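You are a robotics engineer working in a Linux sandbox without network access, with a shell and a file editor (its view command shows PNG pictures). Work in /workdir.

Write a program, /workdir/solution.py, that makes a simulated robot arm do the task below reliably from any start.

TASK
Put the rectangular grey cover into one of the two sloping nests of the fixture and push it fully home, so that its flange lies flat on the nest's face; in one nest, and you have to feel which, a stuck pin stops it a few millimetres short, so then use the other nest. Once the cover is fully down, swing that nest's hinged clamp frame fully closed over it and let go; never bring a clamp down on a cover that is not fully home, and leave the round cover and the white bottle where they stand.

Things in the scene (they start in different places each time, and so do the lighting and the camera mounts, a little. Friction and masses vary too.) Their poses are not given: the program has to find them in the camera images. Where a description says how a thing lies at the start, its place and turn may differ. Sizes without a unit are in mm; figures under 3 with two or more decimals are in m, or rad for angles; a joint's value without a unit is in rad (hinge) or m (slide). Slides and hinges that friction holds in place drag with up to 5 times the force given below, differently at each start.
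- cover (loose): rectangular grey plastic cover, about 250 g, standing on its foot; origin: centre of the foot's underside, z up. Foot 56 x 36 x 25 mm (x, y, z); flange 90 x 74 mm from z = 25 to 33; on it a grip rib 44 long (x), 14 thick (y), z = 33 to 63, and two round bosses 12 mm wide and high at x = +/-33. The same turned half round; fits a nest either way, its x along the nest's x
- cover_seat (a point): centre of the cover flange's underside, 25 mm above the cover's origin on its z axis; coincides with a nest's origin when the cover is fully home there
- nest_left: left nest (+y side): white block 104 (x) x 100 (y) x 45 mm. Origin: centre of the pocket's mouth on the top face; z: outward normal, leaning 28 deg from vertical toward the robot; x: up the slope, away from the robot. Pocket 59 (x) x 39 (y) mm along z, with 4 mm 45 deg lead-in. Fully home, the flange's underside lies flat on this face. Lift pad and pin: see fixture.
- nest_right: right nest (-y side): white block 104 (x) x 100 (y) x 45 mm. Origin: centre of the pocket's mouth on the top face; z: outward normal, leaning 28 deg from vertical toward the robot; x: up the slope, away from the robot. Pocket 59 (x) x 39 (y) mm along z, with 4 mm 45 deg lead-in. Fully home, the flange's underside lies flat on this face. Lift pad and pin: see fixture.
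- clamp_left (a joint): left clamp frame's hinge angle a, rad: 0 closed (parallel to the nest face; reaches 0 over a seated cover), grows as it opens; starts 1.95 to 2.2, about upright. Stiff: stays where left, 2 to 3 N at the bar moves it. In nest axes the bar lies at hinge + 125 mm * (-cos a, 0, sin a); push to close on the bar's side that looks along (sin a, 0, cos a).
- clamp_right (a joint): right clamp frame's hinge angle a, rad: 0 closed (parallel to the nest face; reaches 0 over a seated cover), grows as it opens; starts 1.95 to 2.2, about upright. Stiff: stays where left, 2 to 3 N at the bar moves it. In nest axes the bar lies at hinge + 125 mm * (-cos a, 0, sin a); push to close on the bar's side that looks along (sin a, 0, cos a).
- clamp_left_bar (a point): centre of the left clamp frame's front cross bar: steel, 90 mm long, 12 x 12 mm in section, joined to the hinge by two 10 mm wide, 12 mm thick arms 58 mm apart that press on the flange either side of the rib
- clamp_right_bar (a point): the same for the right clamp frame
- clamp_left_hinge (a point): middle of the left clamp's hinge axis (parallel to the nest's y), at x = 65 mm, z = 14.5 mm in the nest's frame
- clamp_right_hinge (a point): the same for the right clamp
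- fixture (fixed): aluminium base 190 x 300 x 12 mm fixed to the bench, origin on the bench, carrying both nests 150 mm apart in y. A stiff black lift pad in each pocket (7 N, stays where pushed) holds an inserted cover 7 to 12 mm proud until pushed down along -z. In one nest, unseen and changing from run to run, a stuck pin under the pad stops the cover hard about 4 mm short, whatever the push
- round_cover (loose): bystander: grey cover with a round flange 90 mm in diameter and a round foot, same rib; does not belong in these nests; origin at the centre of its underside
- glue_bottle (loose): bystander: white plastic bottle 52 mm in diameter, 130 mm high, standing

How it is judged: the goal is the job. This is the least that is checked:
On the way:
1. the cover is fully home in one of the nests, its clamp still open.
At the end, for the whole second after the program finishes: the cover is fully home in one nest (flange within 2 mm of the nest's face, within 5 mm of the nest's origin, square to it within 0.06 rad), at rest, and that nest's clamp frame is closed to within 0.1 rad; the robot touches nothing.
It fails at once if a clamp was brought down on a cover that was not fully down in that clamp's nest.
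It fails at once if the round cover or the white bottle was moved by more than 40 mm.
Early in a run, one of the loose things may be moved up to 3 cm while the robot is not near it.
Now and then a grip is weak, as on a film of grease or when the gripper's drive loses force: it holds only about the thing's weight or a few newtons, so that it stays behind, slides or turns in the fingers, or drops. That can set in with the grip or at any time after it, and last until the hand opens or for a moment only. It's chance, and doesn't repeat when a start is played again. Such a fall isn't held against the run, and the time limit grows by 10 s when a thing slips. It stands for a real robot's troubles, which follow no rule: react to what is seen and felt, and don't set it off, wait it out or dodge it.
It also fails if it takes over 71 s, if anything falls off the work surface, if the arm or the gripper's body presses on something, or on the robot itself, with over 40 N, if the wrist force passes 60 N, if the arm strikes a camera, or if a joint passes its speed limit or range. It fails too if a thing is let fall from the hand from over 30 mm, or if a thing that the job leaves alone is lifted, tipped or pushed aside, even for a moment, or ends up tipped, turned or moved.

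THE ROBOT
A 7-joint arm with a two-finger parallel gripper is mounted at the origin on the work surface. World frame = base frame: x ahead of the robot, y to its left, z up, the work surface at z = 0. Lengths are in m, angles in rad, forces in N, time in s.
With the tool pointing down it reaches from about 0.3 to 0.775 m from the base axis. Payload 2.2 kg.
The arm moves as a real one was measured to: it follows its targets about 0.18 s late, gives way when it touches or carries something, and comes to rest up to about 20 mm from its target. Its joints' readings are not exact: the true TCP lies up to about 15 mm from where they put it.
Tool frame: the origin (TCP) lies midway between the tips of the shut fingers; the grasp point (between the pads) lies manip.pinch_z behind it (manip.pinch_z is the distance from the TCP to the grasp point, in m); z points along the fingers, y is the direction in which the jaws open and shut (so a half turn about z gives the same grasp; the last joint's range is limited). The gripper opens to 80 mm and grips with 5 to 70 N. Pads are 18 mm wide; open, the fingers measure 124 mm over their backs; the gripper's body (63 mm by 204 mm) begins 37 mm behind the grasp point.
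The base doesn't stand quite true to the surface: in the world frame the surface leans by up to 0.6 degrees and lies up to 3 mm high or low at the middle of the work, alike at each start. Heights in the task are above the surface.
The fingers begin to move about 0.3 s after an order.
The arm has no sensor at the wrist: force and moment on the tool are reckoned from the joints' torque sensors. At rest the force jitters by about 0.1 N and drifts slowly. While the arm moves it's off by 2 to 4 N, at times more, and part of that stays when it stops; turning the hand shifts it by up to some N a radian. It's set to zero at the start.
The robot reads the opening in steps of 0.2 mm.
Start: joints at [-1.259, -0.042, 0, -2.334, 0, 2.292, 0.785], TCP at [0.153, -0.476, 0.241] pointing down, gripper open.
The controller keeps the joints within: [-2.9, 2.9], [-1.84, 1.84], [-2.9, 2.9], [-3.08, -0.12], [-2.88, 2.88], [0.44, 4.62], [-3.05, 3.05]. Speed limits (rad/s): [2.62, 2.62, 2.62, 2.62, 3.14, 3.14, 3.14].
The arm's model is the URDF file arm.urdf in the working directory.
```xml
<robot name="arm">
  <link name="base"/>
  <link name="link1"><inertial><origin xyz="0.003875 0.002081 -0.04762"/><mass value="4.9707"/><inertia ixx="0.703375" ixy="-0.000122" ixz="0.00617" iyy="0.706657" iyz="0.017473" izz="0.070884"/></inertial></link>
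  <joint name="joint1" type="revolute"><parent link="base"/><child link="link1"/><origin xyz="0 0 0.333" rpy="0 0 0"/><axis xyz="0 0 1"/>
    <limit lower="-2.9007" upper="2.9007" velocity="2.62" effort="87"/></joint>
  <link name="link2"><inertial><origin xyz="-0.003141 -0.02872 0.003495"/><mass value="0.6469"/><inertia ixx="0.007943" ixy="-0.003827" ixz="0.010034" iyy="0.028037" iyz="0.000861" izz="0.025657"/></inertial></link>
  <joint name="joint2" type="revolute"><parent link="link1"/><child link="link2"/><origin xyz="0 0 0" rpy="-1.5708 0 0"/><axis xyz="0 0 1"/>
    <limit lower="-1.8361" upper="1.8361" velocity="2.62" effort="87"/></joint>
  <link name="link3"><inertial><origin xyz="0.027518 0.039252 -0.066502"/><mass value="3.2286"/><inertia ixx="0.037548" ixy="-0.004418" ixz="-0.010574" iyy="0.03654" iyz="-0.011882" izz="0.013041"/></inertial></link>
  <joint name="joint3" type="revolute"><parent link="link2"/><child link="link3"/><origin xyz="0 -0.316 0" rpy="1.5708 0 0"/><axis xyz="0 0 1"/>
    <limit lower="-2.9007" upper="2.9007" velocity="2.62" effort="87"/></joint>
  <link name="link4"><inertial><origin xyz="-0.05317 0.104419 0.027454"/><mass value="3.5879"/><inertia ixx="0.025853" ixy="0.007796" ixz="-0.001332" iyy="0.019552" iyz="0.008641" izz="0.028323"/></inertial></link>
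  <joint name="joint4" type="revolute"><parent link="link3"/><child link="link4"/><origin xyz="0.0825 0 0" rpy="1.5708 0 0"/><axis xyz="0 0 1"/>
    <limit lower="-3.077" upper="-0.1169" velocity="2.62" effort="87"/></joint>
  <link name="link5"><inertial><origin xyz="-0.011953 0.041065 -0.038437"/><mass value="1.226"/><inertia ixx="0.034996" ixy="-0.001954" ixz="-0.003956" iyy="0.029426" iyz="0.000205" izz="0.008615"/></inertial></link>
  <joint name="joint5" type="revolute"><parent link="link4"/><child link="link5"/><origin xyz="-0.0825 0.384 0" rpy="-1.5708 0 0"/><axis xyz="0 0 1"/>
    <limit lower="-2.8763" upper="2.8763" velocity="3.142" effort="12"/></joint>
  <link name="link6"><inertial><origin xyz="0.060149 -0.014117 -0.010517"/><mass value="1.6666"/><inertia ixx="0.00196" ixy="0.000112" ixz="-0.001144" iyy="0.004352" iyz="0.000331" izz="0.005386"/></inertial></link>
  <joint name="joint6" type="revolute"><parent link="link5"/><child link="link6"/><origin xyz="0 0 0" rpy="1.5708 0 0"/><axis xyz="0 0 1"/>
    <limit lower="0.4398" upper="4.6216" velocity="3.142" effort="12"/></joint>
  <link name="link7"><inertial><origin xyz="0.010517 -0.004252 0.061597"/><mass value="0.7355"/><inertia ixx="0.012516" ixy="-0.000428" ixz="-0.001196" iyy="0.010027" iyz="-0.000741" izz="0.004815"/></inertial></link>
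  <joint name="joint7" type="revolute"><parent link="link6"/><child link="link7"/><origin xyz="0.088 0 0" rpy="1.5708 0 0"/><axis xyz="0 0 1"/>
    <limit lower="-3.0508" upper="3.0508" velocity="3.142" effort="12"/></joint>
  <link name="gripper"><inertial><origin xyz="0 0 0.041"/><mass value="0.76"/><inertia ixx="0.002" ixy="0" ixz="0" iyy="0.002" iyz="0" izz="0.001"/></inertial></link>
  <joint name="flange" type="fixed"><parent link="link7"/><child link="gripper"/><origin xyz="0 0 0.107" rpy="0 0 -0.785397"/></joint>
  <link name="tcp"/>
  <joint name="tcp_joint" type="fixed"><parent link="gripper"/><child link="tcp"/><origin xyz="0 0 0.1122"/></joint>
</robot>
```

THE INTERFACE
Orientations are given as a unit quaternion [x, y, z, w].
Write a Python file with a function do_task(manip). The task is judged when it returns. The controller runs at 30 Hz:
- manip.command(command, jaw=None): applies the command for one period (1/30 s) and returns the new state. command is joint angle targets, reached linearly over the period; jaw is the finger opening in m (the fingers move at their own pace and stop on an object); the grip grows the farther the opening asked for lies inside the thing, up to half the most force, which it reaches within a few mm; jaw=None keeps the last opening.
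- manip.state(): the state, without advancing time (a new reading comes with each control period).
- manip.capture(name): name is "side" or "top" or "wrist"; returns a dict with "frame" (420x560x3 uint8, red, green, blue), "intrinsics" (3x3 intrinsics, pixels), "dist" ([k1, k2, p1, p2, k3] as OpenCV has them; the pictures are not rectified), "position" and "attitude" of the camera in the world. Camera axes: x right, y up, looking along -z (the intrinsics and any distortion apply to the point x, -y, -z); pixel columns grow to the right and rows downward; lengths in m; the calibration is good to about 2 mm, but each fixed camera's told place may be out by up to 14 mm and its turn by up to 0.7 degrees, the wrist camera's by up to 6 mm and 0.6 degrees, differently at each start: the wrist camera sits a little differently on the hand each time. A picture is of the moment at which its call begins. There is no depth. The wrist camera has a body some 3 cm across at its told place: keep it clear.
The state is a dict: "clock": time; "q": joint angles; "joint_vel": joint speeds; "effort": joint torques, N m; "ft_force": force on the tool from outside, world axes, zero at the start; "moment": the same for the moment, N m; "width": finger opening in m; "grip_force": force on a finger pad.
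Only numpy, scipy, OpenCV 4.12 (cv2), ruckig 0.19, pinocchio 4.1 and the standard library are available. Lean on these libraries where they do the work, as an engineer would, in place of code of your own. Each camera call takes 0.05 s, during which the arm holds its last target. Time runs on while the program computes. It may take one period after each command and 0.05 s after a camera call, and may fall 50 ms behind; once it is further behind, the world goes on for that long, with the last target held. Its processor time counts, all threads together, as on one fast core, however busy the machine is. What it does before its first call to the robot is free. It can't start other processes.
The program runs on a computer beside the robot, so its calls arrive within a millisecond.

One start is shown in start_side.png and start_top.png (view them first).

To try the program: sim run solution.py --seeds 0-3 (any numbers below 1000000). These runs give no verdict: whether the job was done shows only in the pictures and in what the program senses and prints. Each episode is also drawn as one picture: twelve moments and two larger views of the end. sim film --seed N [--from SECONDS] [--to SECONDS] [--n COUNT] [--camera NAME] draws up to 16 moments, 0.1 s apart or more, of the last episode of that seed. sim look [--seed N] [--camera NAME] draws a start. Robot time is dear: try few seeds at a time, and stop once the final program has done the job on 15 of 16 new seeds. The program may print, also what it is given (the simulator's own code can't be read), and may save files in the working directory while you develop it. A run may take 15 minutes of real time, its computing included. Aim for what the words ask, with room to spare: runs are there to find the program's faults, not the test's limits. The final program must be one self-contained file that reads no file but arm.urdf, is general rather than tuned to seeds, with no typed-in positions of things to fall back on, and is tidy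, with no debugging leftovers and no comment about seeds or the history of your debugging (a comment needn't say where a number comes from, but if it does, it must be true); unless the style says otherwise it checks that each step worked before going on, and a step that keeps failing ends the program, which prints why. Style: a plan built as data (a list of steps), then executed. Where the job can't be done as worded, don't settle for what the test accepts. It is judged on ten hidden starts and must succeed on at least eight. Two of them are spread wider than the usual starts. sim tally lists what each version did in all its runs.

View /workdir/start_side.png

View /workdir/start_top.png

```bash
cd /workdir; ls -la; sim --help; sim run --help; sim look --help; sim film --help; nproc; python -V; python -c "import matplotlib; print('mpl')"
```

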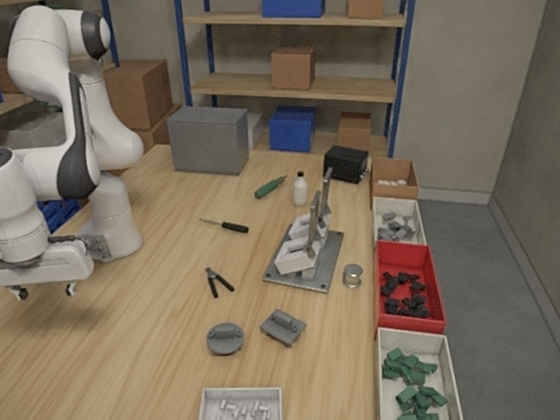

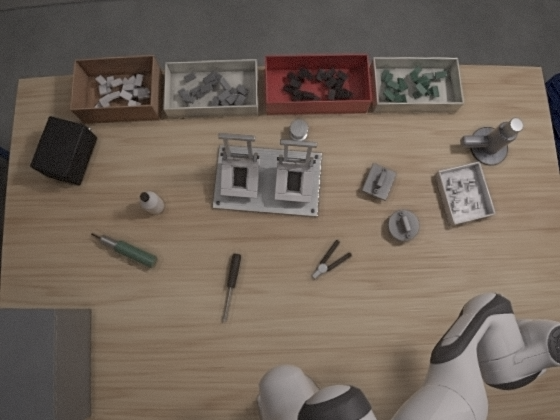

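```text
total 648
drwxr-xr-x  3 agent agent   4096 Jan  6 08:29 .
drwxr-xr-x 23 root  root    4096 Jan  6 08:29 ..
-rw-r--r--  1 agent agent   3568 Jan  1  1970 arm.urdf
drwxr-xr-x  2 agent agent   4096 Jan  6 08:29 pics
-rw-r--r--  1 agent agent 334675 Jan  1  1970 start_side.png
-rw-r--r--  1 agent agent 307712 Jan  1  1970 start_top.png
usage: sim [-h] {run,look,film,tally} ...

positional arguments:
  {run,look,film,tally}

options:
  -h, --help            show this help message and exit
usage: sim run [-h] [--seeds SEEDS] [--film] program

positional arguments:
  program

options:
  -h, --help     show this help message and exit
  --seeds SEEDS
  --film
usage: sim look [-h] [--seed SEED] [--camera CAMERA]

options:
  -h, --help       show this help message and exit
  --seed SEED
  --camera CAMERA
usage: sim film [-h] [--seed SEED] [--from START] [--to STOP] [--n N]
                [--camera CAMERA]

options:
  -h, --help       show this help message and exit
  --seed SEED
  --from START
  --to STOP
  --n N
  --camera CAMERA
4
Python 3.13.15
Traceback (most recent call last):
  File "<string>", line 1, in <module>
    import matplotlib; print('mpl')
    ^^^^^^^^^^^^^^^^^
ModuleNotFoundError: No module named 'matplotlib'
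```

```bash
cd /workdir; for s in 0 1 2 3 4 5; do sim look --seed $s --camera top; done; sim look --seed 0 --camera wrist; sim look --seed 0; ls pics; sim tally
```

```text
picture: /workdir/pics/look_1.png
picture: /workdir/pics/look_2.png
picture: /workdir/pics/look_3.png
picture: /workdir/pics/look_4.png
picture: /workdir/pics/look_5.png
picture: /workdir/pics/look_6.png
picture: /workdir/pics/look_7.png
picture: /workdir/pics/look_8.png
look_1.png
look_2.png
look_3.png
look_4.png
look_5.png
look_6.png
look_7.png
look_8.png
no runs yet
```

```bash
cd /workdir; python -c "
import cv2,numpy as np
I=[cv2.imread(f'pics/look_{i}.png') for i in range(1,9)]
print([i.shape for i in I])
cv2.imwrite('m.png',np.vstack([np.hstack(I[:3]),np.hstack(I[3:6])]))
"
```

View /workdir/m.png

View /workdir/pics/look_7.png

```text
[(420, 560, 3), (420, 560, 3), (420, 560, 3), (420, 560, 3), (420, 560, 3), (420, 560, 3), (420, 560, 3), (420, 560, 3)]
```

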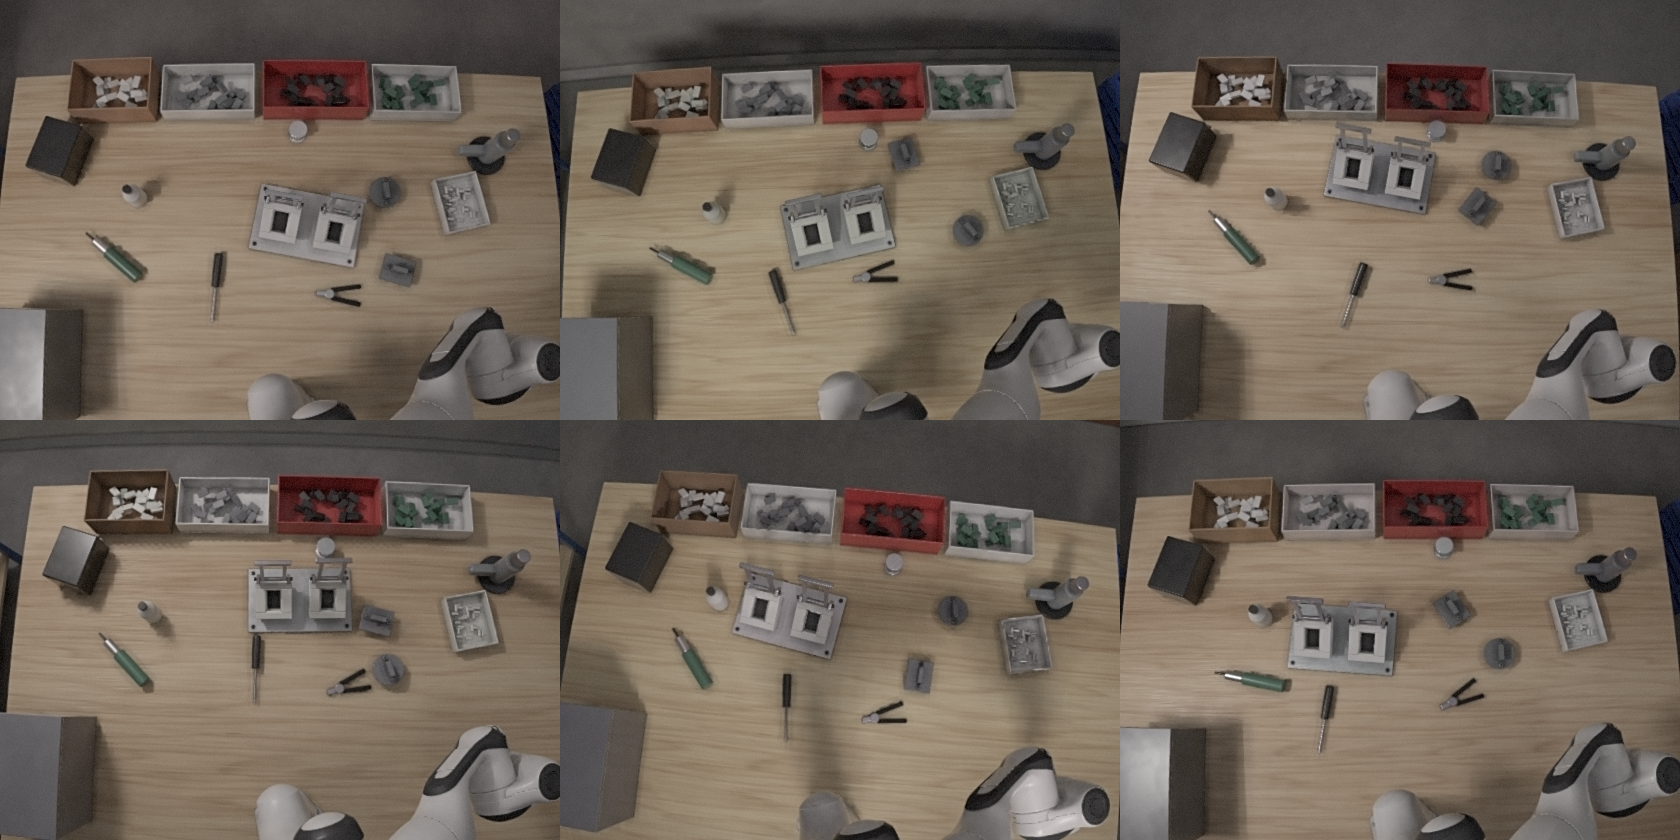

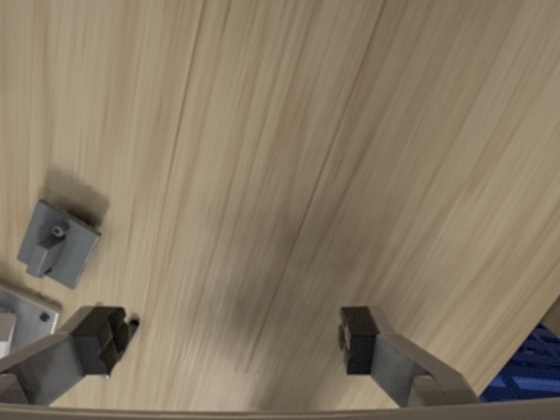

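```bash
cd /workdir; mkdir -p d; cat > probe0.py <<'E'
import numpy as np, pickle, pinocchio as pin, time
from scipy.spatial.transform import Rotation as Rot
np.set_printoptions(precision=4,suppress=True)
def do_task(manip):
    m=pin.buildModelFromUrdf('arm.urdf'); d=m.createData(); f=m.getFrameId('tcp')
    s=manip.state(); print(s, manip.pinch_z, [a for a in dir(manip) if not a.startswith('_')])
    pin.framesForwardKinematics(m,d,np.array(s['q'])); T=d.oMf[f].homogeneous; print(T)
    out={}
    for n in ['top','side','wrist']:
        c=manip.capture(n); out[n]=c
        print(n,{k:v for k,v in c.items() if k!='frame'})
    c=out['wrist']; C=np.eye(4); C[:3,:3]=Rot.from_quat(c['attitude']).as_matrix(); C[:3,3]=c['position']
    print(np.linalg.inv(T)@C)
    pickle.dump(out,open('d/start_%d.pkl'%(time.time()*1000),'wb'))
E
sim run probe0.py --seeds 0-1; ls d
```

```text
seed 0: ran (1.45 s)
  peaks (forces smoothed over 0.04 s; joint_speed as a share of its limit): {'wrist_N': 0.05, 'joint_speed': 0.0}
  printed:
    {'clock': 0.0, 'q': array([-1.2591, -0.0426,  0.0001, -2.339 , -0.    ,  2.2925,  0.7854]), 'joint_vel': array([-0.0032, -0.0016, -0.0021, -0.0001,  0.0018,  0.0049,  0.0005]), 'effort': array([  0.1003, -26.9552,   0.0642,  21.262 ,   0.4635,   2.423 ,
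            -0.0429]), 'ft_force': array([0., 0., 0.]), 'moment': array([-0.0025, -0.0016, -0.0038]), 'grip_force': 0.0, 'width': 0.0804} 0.0088 ['Unreachable', 'capture', 'command', 'pinch_z', 'state']
    [[ 0.3068 -0.9518 -0.0012  0.1528]
     [-0.9518 -0.3068  0.0038 -0.4741]
     [-0.004  -0.     -1.      0.2395]
     [ 0.      0.      0.      1.    ]]
    top {'intrinsics': array([[487.2657,   0.    , 273.4793],
           [  0.    , 487.2657, 210.3939],
           [  0.    ,   0.    ,   1.    ]]), 'dist': array([-0.151,  0.   ,  0.   ,  0.   ,  0.   ]), 'position': array([0.2807, 0.0261, 1.3754]), 'attitude': array([-0.0651,  0.0673,  0.7085, -0.6995])}
    side {'intrinsics': array([[398.39 ,   0.   , 274.746],
           [  0.   , 398.39 , 208.875],
           [  0.   ,   0.   ,   1.   ]]), 'dist': array([-0.0595,  0.    ,  0.    ,  0.    ,  0.    ]), 'position': array([ 0.6968, -0.943 ,  0.7321]), 'attitude': array([0.4979, 0.0487, 0.0845, 0.8617])}
    wrist {'intrinsics': array([[293.6267,   0.    , 278.5637],
           [  0.    , 293.6267, 212.0091],
           [  0.    ,   0.    ,   1.    ]]), 'dist': array([-0.0486,  0.    ,  0.    ,  0.    ,  0.    ]), 'position': array([ 0.1572, -0.5487,  0.3317]), 'attitude': array([ 0.0276, -0.1699,  0.9731, -0.153 ])}
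    [[ 0.0005  0.9421  0.3354  0.072 ]
     [ 1.      0.0001 -0.0018  0.0187]
     [-0.0017  0.3354 -0.9421 -0.0924]
     [ 0.      0.      0.      1.    ]]
seed 1: ran (1.45 s)
  peaks (forces smoothed over 0.04 s; joint_speed as a share of its limit): {'wrist_N': 0.05, 'joint_speed': 0.0}
  printed:
    {'clock': 0.0, 'q': array([-1.2591, -0.0426,  0.0001, -2.339 ,  0.    ,  2.2925,  0.7854]), 'joint_vel': array([-0.0027, -0.0004,  0.0039,  0.0027,  0.0022,  0.0025,  0.0014]), 'effort': array([  0.1008, -26.9513,   0.066 ,  21.2666,   0.4669,   2.4245,
            -0.043 ]), 'ft_force': array([0., 0., 0.]), 'moment': array([ 0.0037, -0.0086,  0.0025]), 'grip_force': 0.0, 'width': 0.0804} 0.0088 ['Unreachable', 'capture', 'command', 'pinch_z', 'state']
    [[ 0.3068 -0.9518 -0.0012  0.1528]
     [-0.9518 -0.3068  0.0038 -0.4741]
     [-0.004  -0.     -1.      0.2395]
     [ 0.      0.      0.      1.    ]]
    top {'intrinsics': array([[487.2657,   0.    , 273.4793],
           [  0.    , 487.2657, 210.3939],
           [  0.    ,   0.    ,   1.    ]]), 'dist': array([-0.151,  0.   ,  0.   ,  0.   ,  0.   ]), 'position': array([0.2534, 0.0397, 1.3902]), 'attitude': array([-0.0724,  0.0657,  0.7181, -0.689 ])}
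    side {'intrinsics': array([[398.39 ,   0.   , 274.746],
           [  0.   , 398.39 , 208.875],
           [  0.   ,   0.   ,   1.   ]]), 'dist': array([-0.0595,  0.    ,  0.    ,  0.    ,  0.    ]), 'position': array([ 0.6966, -0.9295,  0.7474]), 'attitude': array([0.489 , 0.0563, 0.068 , 0.8678])}
    wrist {'intrinsics': array([[293.6267,   0.    , 278.5637],
           [  0.    , 293.6267, 212.0091],
           [  0.    ,   0.    ,   1.    ]]), 'dist': array([-0.0486,  0.    ,  0.    ,  0.    ,  0.    ]), 'position': array([ 0.1572, -0.5487,  0.3317]), 'attitude': array([ 0.0276, -0.1699,  0.9731, -0.153 ])}
    [[ 0.0005  0.9421  0.3354  0.072 ]
     [ 1.      0.0001 -0.0018  0.0187]
     [-0.0017  0.3354 -0.9421 -0.0924]
     [ 0.      0.      0.      1.    ]]
2 run
start_1799224303211.pkl
start_1799224303282.pkl
```

```bash
cd /workdir; python -c "
import cv2,numpy as np,pickle,glob
o=pickle.load(open(sorted(glob.glob('d/start*'))[0],'rb'))
t=o['top']['frame'][...,::-1]; s=o['side']['frame'][...,::-1]
a=cv2.resize(t[140:310,230:450],None,fx=4,fy=4,interpolation=cv2.INTER_CUBIC)
s2=cv2.imread('start_side.png')
b=cv2.resize(s2[160:330,190:410],None,fx=4,fy=4,interpolation=cv2.INTER_CUBIC)
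cv2.imwrite('m.png',np.hstack([a,b]))
"
```

View /workdir/m.png

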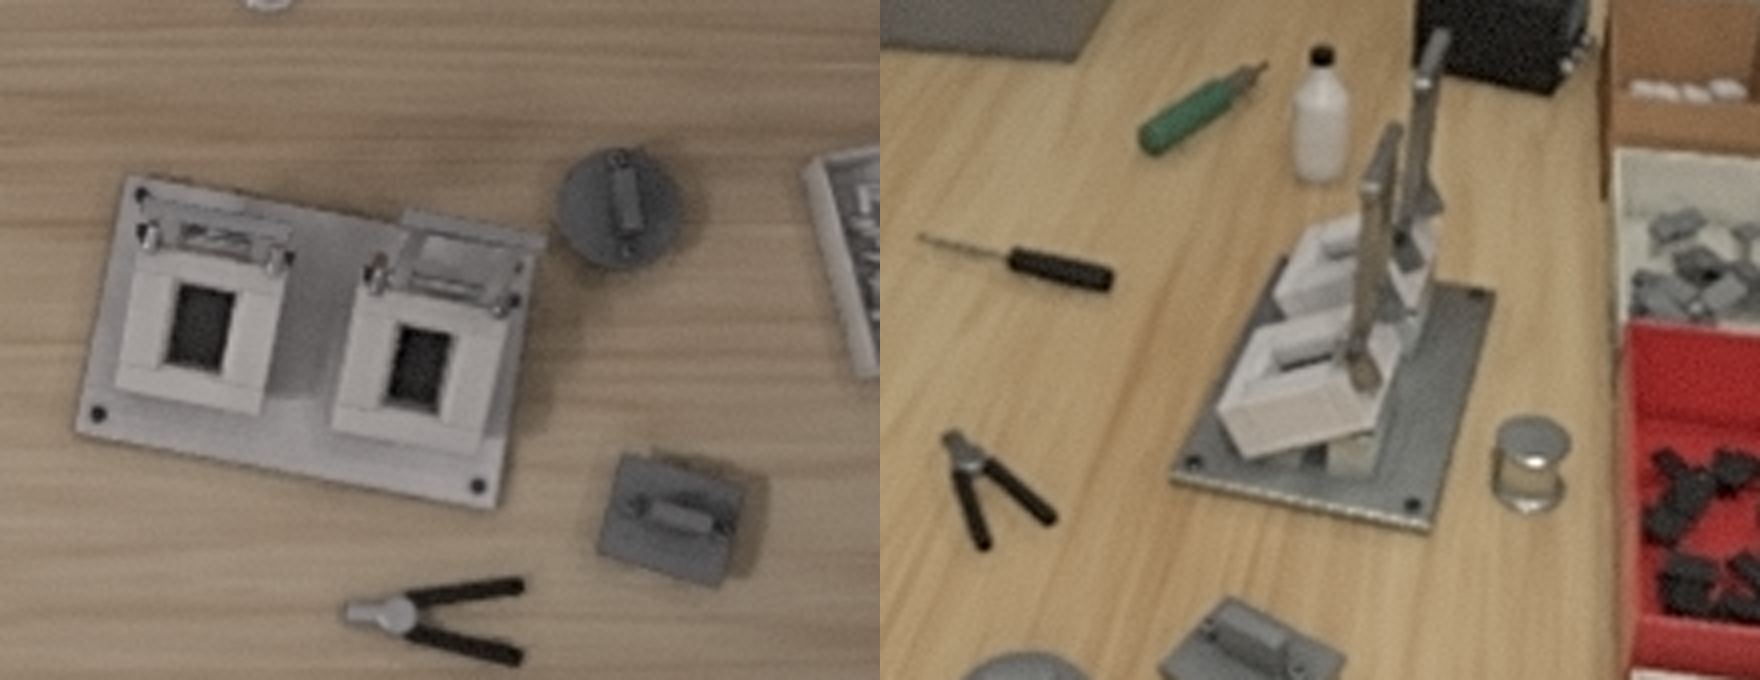

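```bash
cd /workdir; cat > lib0.py <<'E'
import numpy as np, pinocchio as pin, cv2
from scipy.spatial.transform import Rotation as Rot
np.set_printoptions(precision=4,suppress=True,linewidth=160)
m=pin.buildModelFromUrdf('arm.urdf'); d=m.createData(); f=m.getFrameId('tcp')
def pose(p=(0,0,0),r=(0,0,0)):
    T=np.eye(4); T[:3,:3]=Rot.from_rotvec(r).as_matrix(); T[:3,3]=p; return T
def fk(q):
    pin.framesForwardKinematics(m,d,np.array(q)); return d.oMf[f].homogeneous.copy()
def jac(q): return pin.computeFrameJacobian(m,d,np.array(q),f,pin.LOCAL_WORLD_ALIGNED).copy()
def ik(T,q):
    q=np.array(q)
    for i in range(100):
        C=fk(q); e=np.r_[T[:3,3]-C[:3,3],pin.log3(T[:3,:3]@C[:3,:3].T)]
        J=jac(q); P=J.T@np.linalg.inv(J@J.T+1e-5*np.eye(6))
        n=np.zeros(7); n[2]=-0.3*q[2]
        dq=P@e+(np.eye(7)-P@J)@n
        q+=dq*min(1,0.3/max(1e-9,abs(dq).max()))
        if abs(dq).max()<1e-6: break
    return q
class Cam:
    def __init__(s,c):
        s.img=c['frame']; s.K=np.array(c['intrinsics']); s.k=c['dist'][0]
        s.T=np.eye(4); s.T[:3,:3]=Rot.from_quat(c['attitude']).as_matrix()@np.diag([1,-1,-1]); s.T[:3,3]=c['position']
    def proj(s,P):
        p=(P-s.T[:3,3])@s.T[:3,:3]; u=p[...,:2]/p[...,2:]
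        u=u*(1+s.k*(u**2).sum(-1,keepdims=True))
        return u*s.K[0,0]+s.K[:2,2]
def ortho(c,h,res=0.0025):
    X,Y=np.meshgrid(np.arange(.25,.85,res),np.arange(-.55,.45,res),indexing='ij')
    uv=c.proj(np.stack([X,Y,X*0+h],-1)).astype('f4')
    return cv2.remap(c.img,uv,None,cv2.INTER_LINEAR).astype('f4'),X,Y
def coarse(c):
    I,X,Y=ortho(c,.075); g=np.log(I.mean(2)+8)
    u,v=np.meshgrid(np.arange(-.06,.0601,.0025),np.arange(-.14,.1401,.0025),indexing='ij')
    best=(-9,)
    for a in np.radians(np.arange(-36,37,3)):
        x=u*np.cos(a)+v*np.sin(a); y=abs(-u*np.sin(a)+v*np.cos(a))-.075
        i=(abs(x)<.022)&(abs(y)<.016); o=(abs(x)<.044)&(abs(y)<.047)&~((abs(x)<.03)&(abs(y)<.024))
        r=cv2.filter2D(g,-1,(o/o.sum()-i/i.sum()).astype('f4')); k=np.unravel_index(r.argmax(),r.shape)
        best=max(best,(r[k],X[k],Y[k],a))
    I,X,Y=ortho(c,.033); ch=(I[...,0]-I[...,2])/(I.sum(2)+10); g=I.mean(2)
    w=np.median(ch); n=np.clip((w-ch)/w*1.5,0,1)*((g>.3*np.median(g))&(g<.95*np.median(g)))
    u,v=np.meshgrid(np.arange(-.075,.0751,.0025),np.arange(-.075,.0751,.0025),indexing='ij')
    b2=(-9,)
    for a in np.radians(np.arange(0,180,6)):
        x=abs(u*np.cos(a)+v*np.sin(a)); y=abs(-u*np.sin(a)+v*np.cos(a))
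        dd=np.maximum(x-.045,y-.037); i=(dd<-.001)&(dd>-.008); o=(dd>.002)&(dd<.009)
        r=cv2.filter2D(n.astype('f4'),-1,(i/i.sum()-o/o.sum()).astype('f4')); k=np.unravel_index(r.argmax(),r.shape)
        b2=max(b2,(r[k],X[k],Y[k],a))
    return best,b2
E
python -c "
from lib0 import *
import pickle,glob
for p in sorted(glob.glob('d/start*')):
    print(coarse(Cam(pickle.load(open(p,'rb'))['top'])))
"
cat > p1.py <<'E'
import pickle,time
def do_task(manip):
    log=[]; shots={}
    qc=np.array(manip.state()['q'])
    def cmd(q,jaw=None):
        nonlocal qc
        qc=q; s=manip.command(q,jaw); log.append((q.copy(),s)); return s
    def go(q,T,jaw=None,hold=.8):
        q0=qc.copy(); n=int(T*30)
        for i in range(1,n+1):
            t=i/n; cmd(q0+(q-q0)*(10*t**3-15*t**4+6*t**5),jaw)
        for i in range(int(hold*30)): s=cmd(q,jaw)
        print(round(s['clock'],2),'qerr',s['q']-q,'perr',1e3*(fk(s['q'])-fk(q))[:3,3],'F',s['ft_force'])
    def shot(n,cams=('wrist',)):
        for c in cams: shots[n+'_'+c]=(manip.capture(c),manip.state())
    shot('start',('top','side'))
    fx,cv=coarse(Cam(shots['start_top'][0])); print(fx,cv)
    F=pose((fx[1],fx[2],.075),(0,0,fx[3]))@pose(r=(0,-np.radians(28),0))
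    flip=pose(r=(0,np.pi,0))
    seed=np.array([0,0,0,-2.2,0,2.4,-2.3])
    q=ik(F@pose((-.02,0,.2))@flip,seed); print(q); go(q,3.0); shot('fix',('wrist','side','top'))
    for y,n in((.075,'L'),(-.075,'R')):
        q=ik(F@pose((0,y,.09))@flip,q); go(q,1.2); shot(n,('wrist','side'))
    q=ik(F@pose((-.02,-.1,.2))@flip,q); go(q,1.0,hold=0.1)
    a=(cv[3]+np.pi)%np.pi
    qs=[ik(pose((cv[1],cv[2],.2),(0,0,a+k*np.pi))@flip,np.r_[q[:6],q7]) for k in (0,1) for q7 in (-2,0)]
    q=min([x for x in qs if -2.9<x[6]],key=lambda x:x[6]); go(q,1.8); shot('cov')
    T=fk(q); q=ik(pose((0,0,-.09))@T,q); go(q,1.0); shot('cov2',('wrist','side'))
    go(q,.1,jaw=0.014,hold=1.2); shot('cov3')
    go(q,.1,jaw=0.0,hold=.7); shot('cov4',('wrist','side'))
    for k in range(6):
        q=ik(pose((0.002,0,0))@fk(q),q); go(q,.1,hold=.3)
    pickle.dump((log,shots),open('d/p1_%d.pkl'%(time.time()*1000),'wb'))
E
cat lib0.py p1.py > probe1.py
```

```text
((np.float32(1.287624), np.float64(0.4850000000000002), np.float64(-0.07000000000001028), np.float64(-0.20943951023931956)), (np.float32(0.74511915), np.float64(0.3650000000000001), np.float64(-0.32000000000000495), np.float64(1.2566370614359172)))
((np.float32(1.150266), np.float64(0.4650000000000002), np.float64(0.034999999999987486), np.float64(0.20943951023931956)), (np.float32(0.798466), np.float64(0.6825000000000003), np.float64(-0.1625000000000083), np.float64(0.20943951023931956)))
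```

```bash
cd /workdir; sim run probe1.py --seeds 0-1; cat > mont.py <<'E'
import sys,pickle,cv2,numpy as np
def mont(ims,cols=3,out='m.png'):
    ims=list(ims)
    while len(ims)%cols: ims.append(ims[0]*0)
    cv2.imwrite(out,np.vstack([np.hstack(ims[i:i+cols]) for i in range(0,len(ims),cols)])[...,::-1])
E
python -c "
from mont import *
import glob
log,S=pickle.load(open(sorted(glob.glob('d/p1_*'))[0],'rb'))
mont([S[k][0]['frame'] for k in ['fix_wrist','L_wrist','R_wrist','cov_wrist','cov2_wrist','cov3_wrist','cov4_wrist','R_side','cov4_side']])"
```

View /workdir/m.png

```text
seed 0: ran (21.0 s, 1.15 s of it while the program computed)
  peaks (forces smoothed over 0.04 s; joint_speed as a share of its limit): {'wrist_N': 1.73, 'joint_speed': 0.87}
  printed:
    (np.float32(1.287624), np.float64(0.4850000000000002), np.float64(-0.07000000000001028), np.float64(-0.20943951023931956)) (np.float32(0.74511915), np.float64(0.3650000000000001), np.float64(-0.32000000000000495), np.float64(1.2566370614359172))
    [-0.1424 -0.589   0.     -3.0489 -0.1618  2.9451 -2.1382]
    5.05 qerr [-0.0047  0.0325  0.0052  0.0136  0.0127 -0.0103  0.0132] perr [ 0.7211 -1.3872 -7.5737] F [  3.3327 -13.4789   1.9003]
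    7.2 qerr [ 0.0238 -0.02   -0.0132 -0.0173  0.0287 -0.0055 -0.0283] perr [-7.2697 -3.0309 -5.1656] F [  3.1592 -11.9768   2.396 ]
    9.3 qerr [-0.0101 -0.0035  0.0158 -0.0093  0.0141 -0.0148  0.0104] perr [-4.4003  1.5168 -3.735 ] F [  3.2984 -13.3201   2.8981]
    10.5 qerr [-0.0163  0.0397  0.0133  0.0174 -0.0328  0.0165  0.0405] perr [ 4.8624 -4.3202 -3.8207] F [  2.7167 -12.817    3.0007]
    13.1 qerr [ 0.0051 -0.012  -0.0021 -0.0328  0.0255  0.0303 -0.0325] perr [-2.7402  6.8428 -4.7747] F [ -6.6855 -12.6854  -0.9549]
    14.95 qerr [ 0.0051  0.0059 -0.002  -0.0023  0.0255 -0.0088 -0.0322] perr [-1.953   4.5408 -4.4035] F [ -7.6828 -13.6631  -0.8665]
    16.35 qerr [ 0.0051  0.0059 -0.002  -0.0023  0.0255 -0.0088 -0.0322] perr [-1.9531  4.5373 -4.4017] F [ -7.8216 -13.6708  -0.7495]
    17.2 qerr [ 0.0051  0.0059 -0.002  -0.0023  0.0255 -0.0088 -0.0322] perr [-1.9551  4.5394 -4.4055] F [ -7.7354 -13.6746  -0.7392]
    17.7 qerr [ 0.0024  0.0027 -0.002  -0.0074  0.0255 -0.0067 -0.0349] perr [-3.9179  4.5044 -4.384 ] F [ -8.0439 -14.0137  -1.3931]
    18.1 qerr [-0.0003 -0.0006 -0.002  -0.0125  0.0255 -0.0046 -0.0374] perr [-5.8654  4.4541 -4.3568] F [ -7.6566 -13.925   -1.2104]
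    18.5 qerr [-0.003  -0.0039 -0.002  -0.0172  0.0255 -0.0026 -0.0391] perr [-7.6845  4.2921 -4.2048] F [ -7.5314 -14.4142  -0.5979]
    18.9 qerr [-0.0029 -0.0072 -0.0021 -0.0199  0.0254 -0.0008 -0.0388] perr [-7.8072  4.4531 -3.3501] F [ -6.967  -13.9401  -1.1527]
    19.3 qerr [-0.0029 -0.0105 -0.002  -0.0226  0.0254  0.0011 -0.0388] perr [-8.0037  4.5802 -2.51  ] F [ -7.92   -12.6497  -1.3158]
    19.7 qerr [-0.0028 -0.0139 -0.0021 -0.0253  0.0254  0.003  -0.0388] perr [-8.1831  4.7264 -1.6645] F [ -7.5414 -12.6091   0.0429]
seed 1: ran (20.58 s, 0.73 s of it while the program computed)
  peaks (forces smoothed over 0.04 s; joint_speed as a share of its limit): {'wrist_N': 3.96, 'joint_speed': 0.81}
  printed:
    (np.float32(1.150266), np.float64(0.4650000000000002), np.float64(0.034999999999987486), np.float64(0.20943951023931956)) (np.float32(0.798466), np.float64(0.6825000000000003), np.float64(-0.1625000000000083), np.float64(0.20943951023931956))
    [ 0.0562 -0.6969 -0.0003 -3.1062  0.284   2.8832 -2.7671]
    4.63 qerr [-0.0112  0.0324  0.0039  0.0431 -0.0258 -0.0136  0.0301] perr [11.874  -1.0103  7.4781] F [-9.2699  2.1744 -3.3132]
    6.78 qerr [-0.0043 -0.0082  0.0036 -0.0147  0.0222 -0.0128 -0.0338] perr [-7.2756 -5.0625 -4.3304] F [-9.6849  2.129  -2.5952]
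    8.88 qerr [-0.0119  0.0244  0.0139 -0.0211 -0.0251  0.0137  0.3699] perr [-7.6433 -2.2719 -5.0728] F [-10.0418   3.4953  -2.099 ]
    10.08 qerr [ 0.0577  0.0212 -0.0482  0.0148  0.0136  0.0091  0.2824] perr [ 6.5226  5.8015 -0.4033] F [-9.6212  0.3274 -2.3917]
    12.68 qerr [ 0.0073 -0.0131 -0.0065 -0.0393  0.0218  0.0288 -0.0287] perr [-4.8436  4.9522 -6.1984] F [-7.7483  1.9249  1.0367]
    14.53 qerr [ 0.0073  0.0056 -0.0065 -0.0067  0.0218 -0.0071 -0.0284] perr [-4.6987  4.2487 -7.3374] F [-7.6293  2.2979 -0.3282]
    15.93 qerr [ 0.0073  0.0056 -0.0065 -0.0067  0.0218 -0.0071 -0.0284] perr [-4.6962  4.251  -7.3376] F [-7.8851  2.2369 -0.3732]
    16.78 qerr [ 0.0073  0.0056 -0.0065 -0.0067  0.0218 -0.0071 -0.0284] perr [-4.6957  4.258  -7.3405] F [-8.1242  2.0802 -0.2009]
    17.28 qerr [ 0.0066 -0.0003 -0.0065 -0.0171  0.0218 -0.0025 -0.0291] perr [-6.6964  4.251  -7.34  ] F [-8.0275  2.1775 -0.0998]
    17.68 qerr [ 0.006  -0.0062 -0.0065 -0.0248  0.0218  0.0021 -0.0297] perr [-7.518   3.9724 -6.0897] F [-7.656   2.1972 -0.3941]
    18.08 qerr [ 0.0053 -0.0122 -0.0066 -0.032   0.0218  0.0068 -0.0304] perr [-8.1556  3.6596 -4.6367] F [-7.9739  2.0368 -0.2304]
    18.48 qerr [ 0.0047 -0.0172 -0.0066 -0.0385  0.0218  0.0115 -0.031 ] perr [-8.6644  3.3114 -3.4948] F [-8.0652  1.6049  0.1934]
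    18.88 qerr [ 0.004  -0.0177 -0.0066 -0.0407  0.0218  0.0163 -0.0316] perr [-8.4733  2.8098 -3.7464] F [-7.0512  0.9915 -0.0683]
    19.28 qerr [ 0.0034 -0.0176 -0.0065 -0.0421  0.0218  0.0211 -0.0319] perr [-8.047   2.2579 -3.9665] F [-6.6453  1.415  -0.0092]
seed 0 drawn, picture: /workdir/pics/film_4_0.png
seed 1 drawn, picture: /workdir/pics/film_4_1.png
2 run
```

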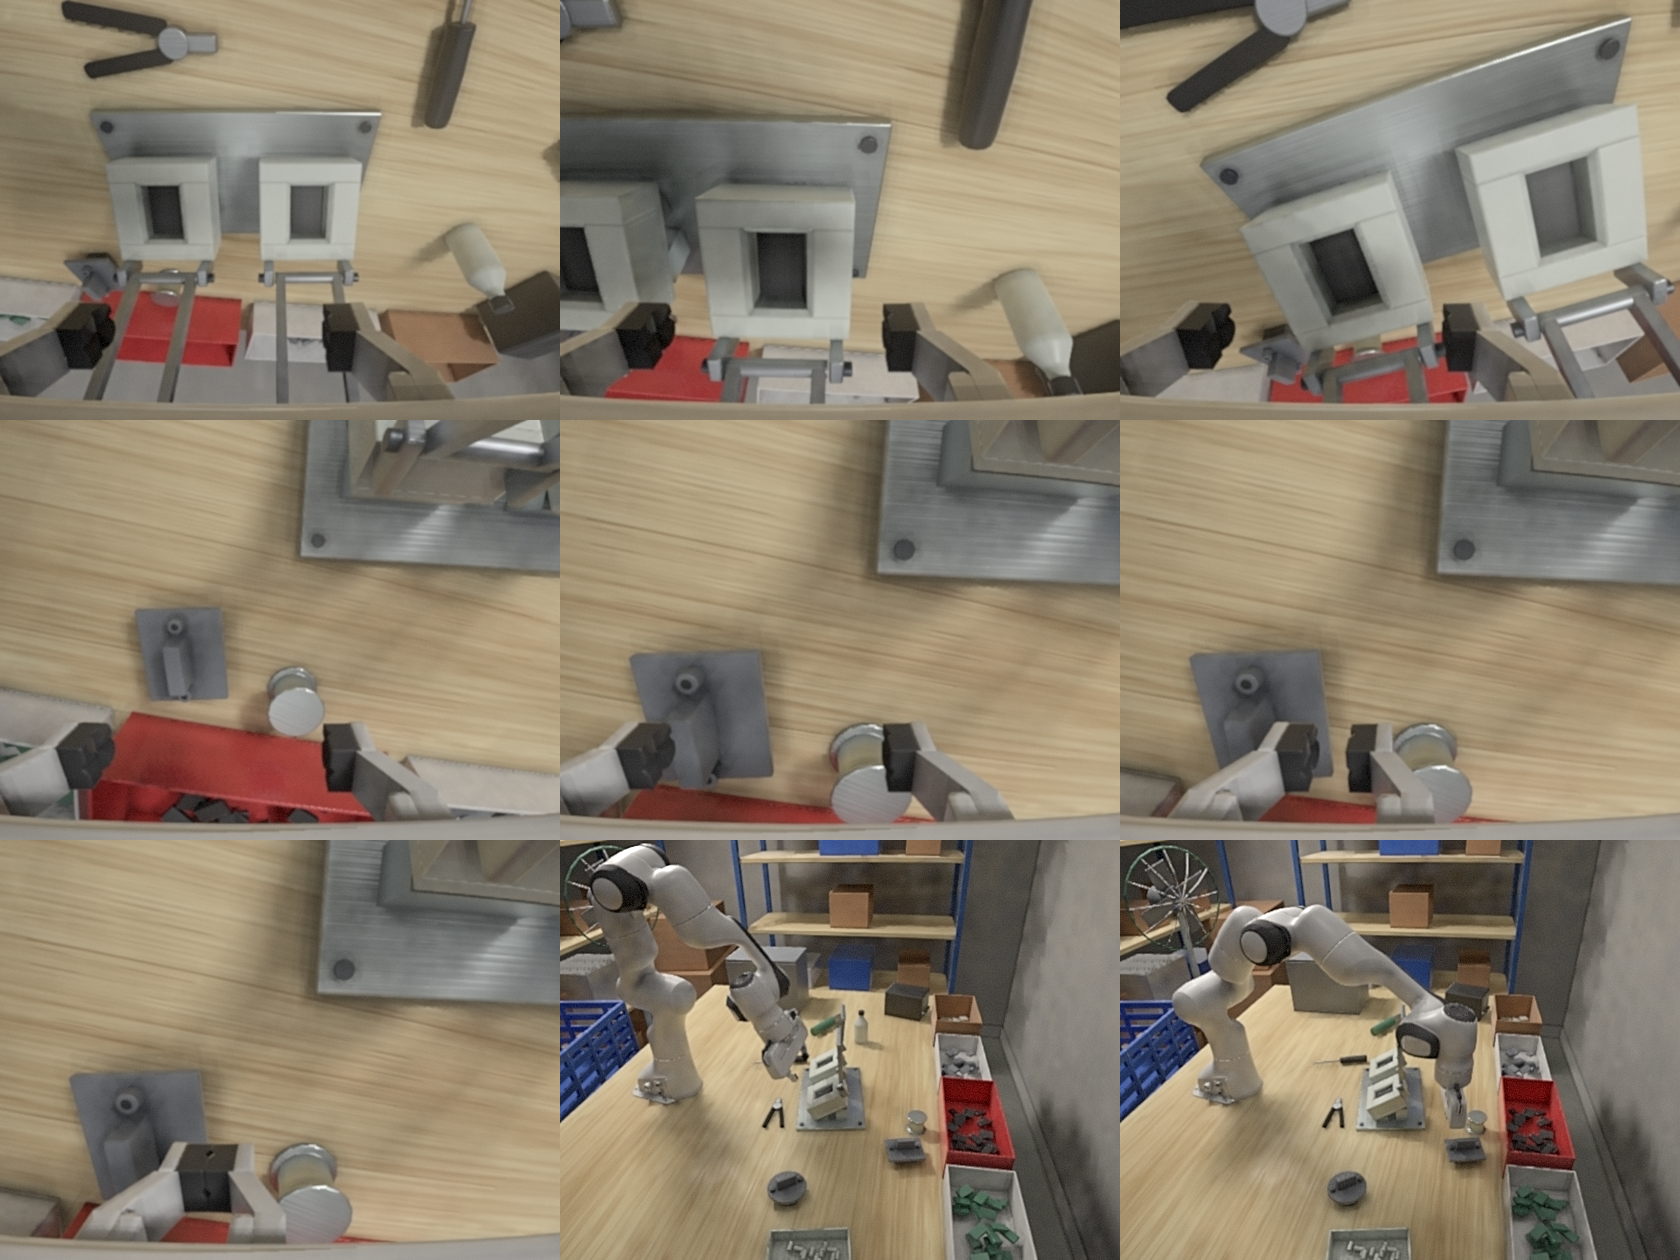

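```bash
cd /workdir; cat > plot.py <<'E'
import cv2,numpy as np
def plot(t,rows,out='m.png',W=1500,H=170):
    cols=[(200,0,0),(0,140,0),(0,0,220),(0,150,200),(150,0,150),(90,90,90),(200,160,0)]
    ims=[]
    for name,Y in rows:
        Y=np.array(Y).reshape(len(t),-1); im=np.full((H,W,3),255,'u1'); lo,hi=Y.min(),Y.max()+1e-9
        fx=lambda x:(x-t[0])/(t[-1]-t[0])*(W-70)+65; fy=lambda y:H-12-(y-lo)/(hi-lo)*(H-24)
        for s in range(int(np.ceil(t[0])),int(t[-1])+1):
            cv2.line(im,(int(fx(s)),0),(int(fx(s)),H),(230,230,230)); cv2.putText(im,str(s),(int(fx(s)),H-2),0,.35,(0,0,0))
        for v in np.linspace(lo,hi,5):
            cv2.line(im,(65,int(fy(v))),(W,int(fy(v))),(235,235,235)); cv2.putText(im,'%.4g'%v,(0,int(fy(v))+4),0,.38,(0,0,0))
        if lo<0<hi: cv2.line(im,(65,int(fy(0))),(W,int(fy(0))),(170,170,170))
        for j in range(Y.shape[1]): cv2.polylines(im,[np.c_[fx(np.array(t)),fy(Y[:,j])].astype('i4')],False,cols[j%7],1,cv2.LINE_AA)
        cv2.putText(im,name,(70,14),0,.5,(0,0,0)); ims.append(im)
    cv2.imwrite(out,np.vstack(ims))
E
cat > ident.py <<'E'
from lib0 import *
from plot import plot
import pickle,glob
from scipy.optimize import least_squares
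for p in sorted(glob.glob('d/p1_*')):
    log,S=pickle.load(open(p,'rb'))
    t=np.array([s['clock'] for _,s in log]); qc=np.array([c for c,_ in log]); q=np.array([s['q'] for _,s in log]); v=np.array([s['joint_vel'] for _,s in log])
    F=np.array([s['ft_force'] for _,s in log]); eff=np.array([s['effort'] for _,s in log])
    qc=np.clip(qc,[-2.9,-1.84,-2.9,-3.08,-2.88,.44,-3.05],[2.9,1.84,2.9,-.12,2.88,4.62,3.05])
    a=np.gradient(v,t,axis=0)
    tau=np.array([pin.rnea(m,d,q[i],v[i],a[i])-pin.computeGeneralizedGravity(m,d,q[i]) for i in range(len(t))])
    J=np.array([jac(x) for x in q]); J[:,:3]+= np.cross(J[:,3:].transpose(0,2,1),np.array([-.1122*fk(x)[:3,2] for x in q])[:,None]).transpose(0,2,1)
    Kx=np.diag([750]*3+[15]*3); Dx=np.diag([37]*3+[2]*3)
    K=np.diag([40,30,50,25,35,25,10])+J.transpose(0,2,1)@Kx@J; D=np.diag([4,6,5,5,3,2,1])+J.transpose(0,2,1)@Dx@J
    for dl in (0,.02,.04,.06,.08):
        qd=np.array([np.interp(t-dl,t,qc[:,j]) for j in range(7)]).T
        r=(K@(qd-q)[...,None]-D@v[...,None])[...,0]-tau
        o=[]
        for j in range(7):
            k=abs(v[:,j])>.03; A=np.c_[np.sign(v[k,j]),v[k,j],np.ones(k.sum())]; c=np.linalg.lstsq(A,r[k,j])[0]; o.append(np.r_[c,(r[k,j]-A@c).std()])
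        print(dl); print(np.array(o).T)
plot(t,[('q%d err, v/10'%(j+1),np.c_[np.clip(qc[:,j]-q[:,j],-.15,.15),np.clip(v[:,j]/10,-.15,.15)]) for j in range(7)]+[('F',F)],H=140)
print([ (s['clock'],s['width']) for _,s in log if 14.5<s['clock']<17][::3])
E
python ident.py
```

View /workdir/m.png

```text
0
[[ 3.37    2.0524  2.8894  1.2826 -0.7586  0.4554 -0.0035]
 [ 6.1362  3.7848  2.8414  8.4848  6.55   -1.6288  2.4204]
 [ 0.193  -1.1486 -3.67    2.9448 -0.4397  0.6849  0.0931]
 [ 7.2039  2.4928  5.3877  3.2869  1.38    0.7923  0.9132]]
0.02
[[ 2.7843  1.7192  2.5298  1.2769 -0.4333  0.4624  0.0878]
 [ 5.5214  3.3721  1.8773  7.0965  4.978  -1.7983  1.8347]
 [-0.1766 -1.2815 -3.2804  2.8179 -0.2779  0.687   0.1016]
 [ 6.0721  2.1107  4.616   2.6956  1.1545  0.7328  0.7047]]
0.04
[[ 2.2109  1.3856  2.2089  1.2781 -0.1059  0.4721  0.1817]
 [ 4.8841  2.9396  0.8713  5.6953  3.3934 -1.9734  1.2432]
 [-0.5456 -1.4183 -2.8883  2.6956 -0.1155  0.689   0.1077]
 [ 5.0126  1.7404  3.9106  2.1285  0.9533  0.6835  0.5278]]
0.06
[[ 1.6616  1.0515  1.9657  1.2933  0.2257  0.4869  0.281 ]
 [ 4.2017  2.4676 -0.2188  4.2683  1.7836 -2.1599  0.64  ]
 [-0.9134 -1.5625 -2.4915  2.5827  0.048   0.691   0.1088]
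 [ 4.0667  1.3891  3.3002  1.6052  0.7945  0.6462  0.4116]]
0.08
[[ 1.1385  0.7177  1.7905  1.321   0.5593  0.5059  0.3848]
 [ 3.4756  1.9569 -1.3798  2.8213  0.1585 -2.3541  0.0262]
 [-1.2817 -1.7141 -2.09    2.4793  0.2126  0.693   0.1054]
 [ 3.3164  1.0804  2.7922  1.1478  0.7049  0.6216  0.3888]]
0
[[ 5.5376  1.7207  0.6141  0.7219  1.8189  0.5722  0.3094]
 [-1.2176  6.1382  7.9207  8.536   1.3653 -0.2183  1.7166]
 [ 0.3821 -1.4737 -1.6642  2.3411  0.5715  0.5585 -0.07  ]
 [ 6.0623  2.548   3.7117  1.9123  1.6847  0.3895  0.7686]]
0.02
[[ 4.7032  1.6152  0.3227  0.8268  1.5175  0.5183  0.3579]
 [-1.4711  5.2231  6.8095  7.3335  1.0008 -0.3641  1.2028]
 [ 0.2406 -1.4745 -1.4414  2.3558  0.4329  0.5563 -0.0383]
 [ 4.9484  2.1098  2.9101  1.5943  1.3099  0.3453  0.5457]]
0.04
[[ 3.8699  1.5202  0.0709  0.9334  1.2265  0.4666  0.4087]
 [-1.7295  4.2592  5.6544  6.1196  0.6142 -0.5194  0.6846]
 [ 0.1014 -1.4787 -1.2193  2.3724  0.3021  0.5547 -0.0074]
 [ 3.8447  1.6868  2.2164  1.282   0.9557  0.3112  0.3325]]
0.06
[[ 3.0386  1.4459 -0.1018  1.0439  0.9565  0.4197  0.4641]
 [-1.9975  3.198   4.4116  4.8828  0.1834 -0.6936  0.1576]
 [-0.0332 -1.4895 -0.9986  2.3926  0.187   0.5541  0.022 ]
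 [ 2.759   1.2889  1.7057  0.9794  0.6514  0.2885  0.1535]]
0.08
[[ 2.2081  1.3916 -0.206   1.1561  0.7028  0.3768  0.5227]
 [-2.2711  2.047   3.0936  3.6282 -0.2816 -0.8852 -0.3761]
 [-0.1638 -1.5078 -0.7811  2.4168  0.0848  0.5547  0.05  ]
 [ 1.7124  0.9371  1.4306  0.6941  0.4866  0.2781  0.1578]]
[(14.5167, 0.0804), (14.6167, 0.0804), (14.7167, 0.0804), (14.8167, 0.0804), (14.9167, 0.0804), (15.1167, 0.0804), (15.2167, 0.0804), (15.3167, 0.0804), (15.4167, 0.07704), (15.5167, 0.06816), (15.6167, 0.05808), (15.7167, 0.04824), (15.8167, 0.03816), (15.9167, 0.02808), (16.0167, 0.01824), (16.1167, 0.0144), (16.2167, 0.01416), (16.3167, 0.01392), (16.4667, 0.01392), (16.5667, 0.01392), (16.6667, 0.01392), (16.7667, 0.01056), (16.8667, 0.0024000000000000002), (16.9667, 0.00048)]
```

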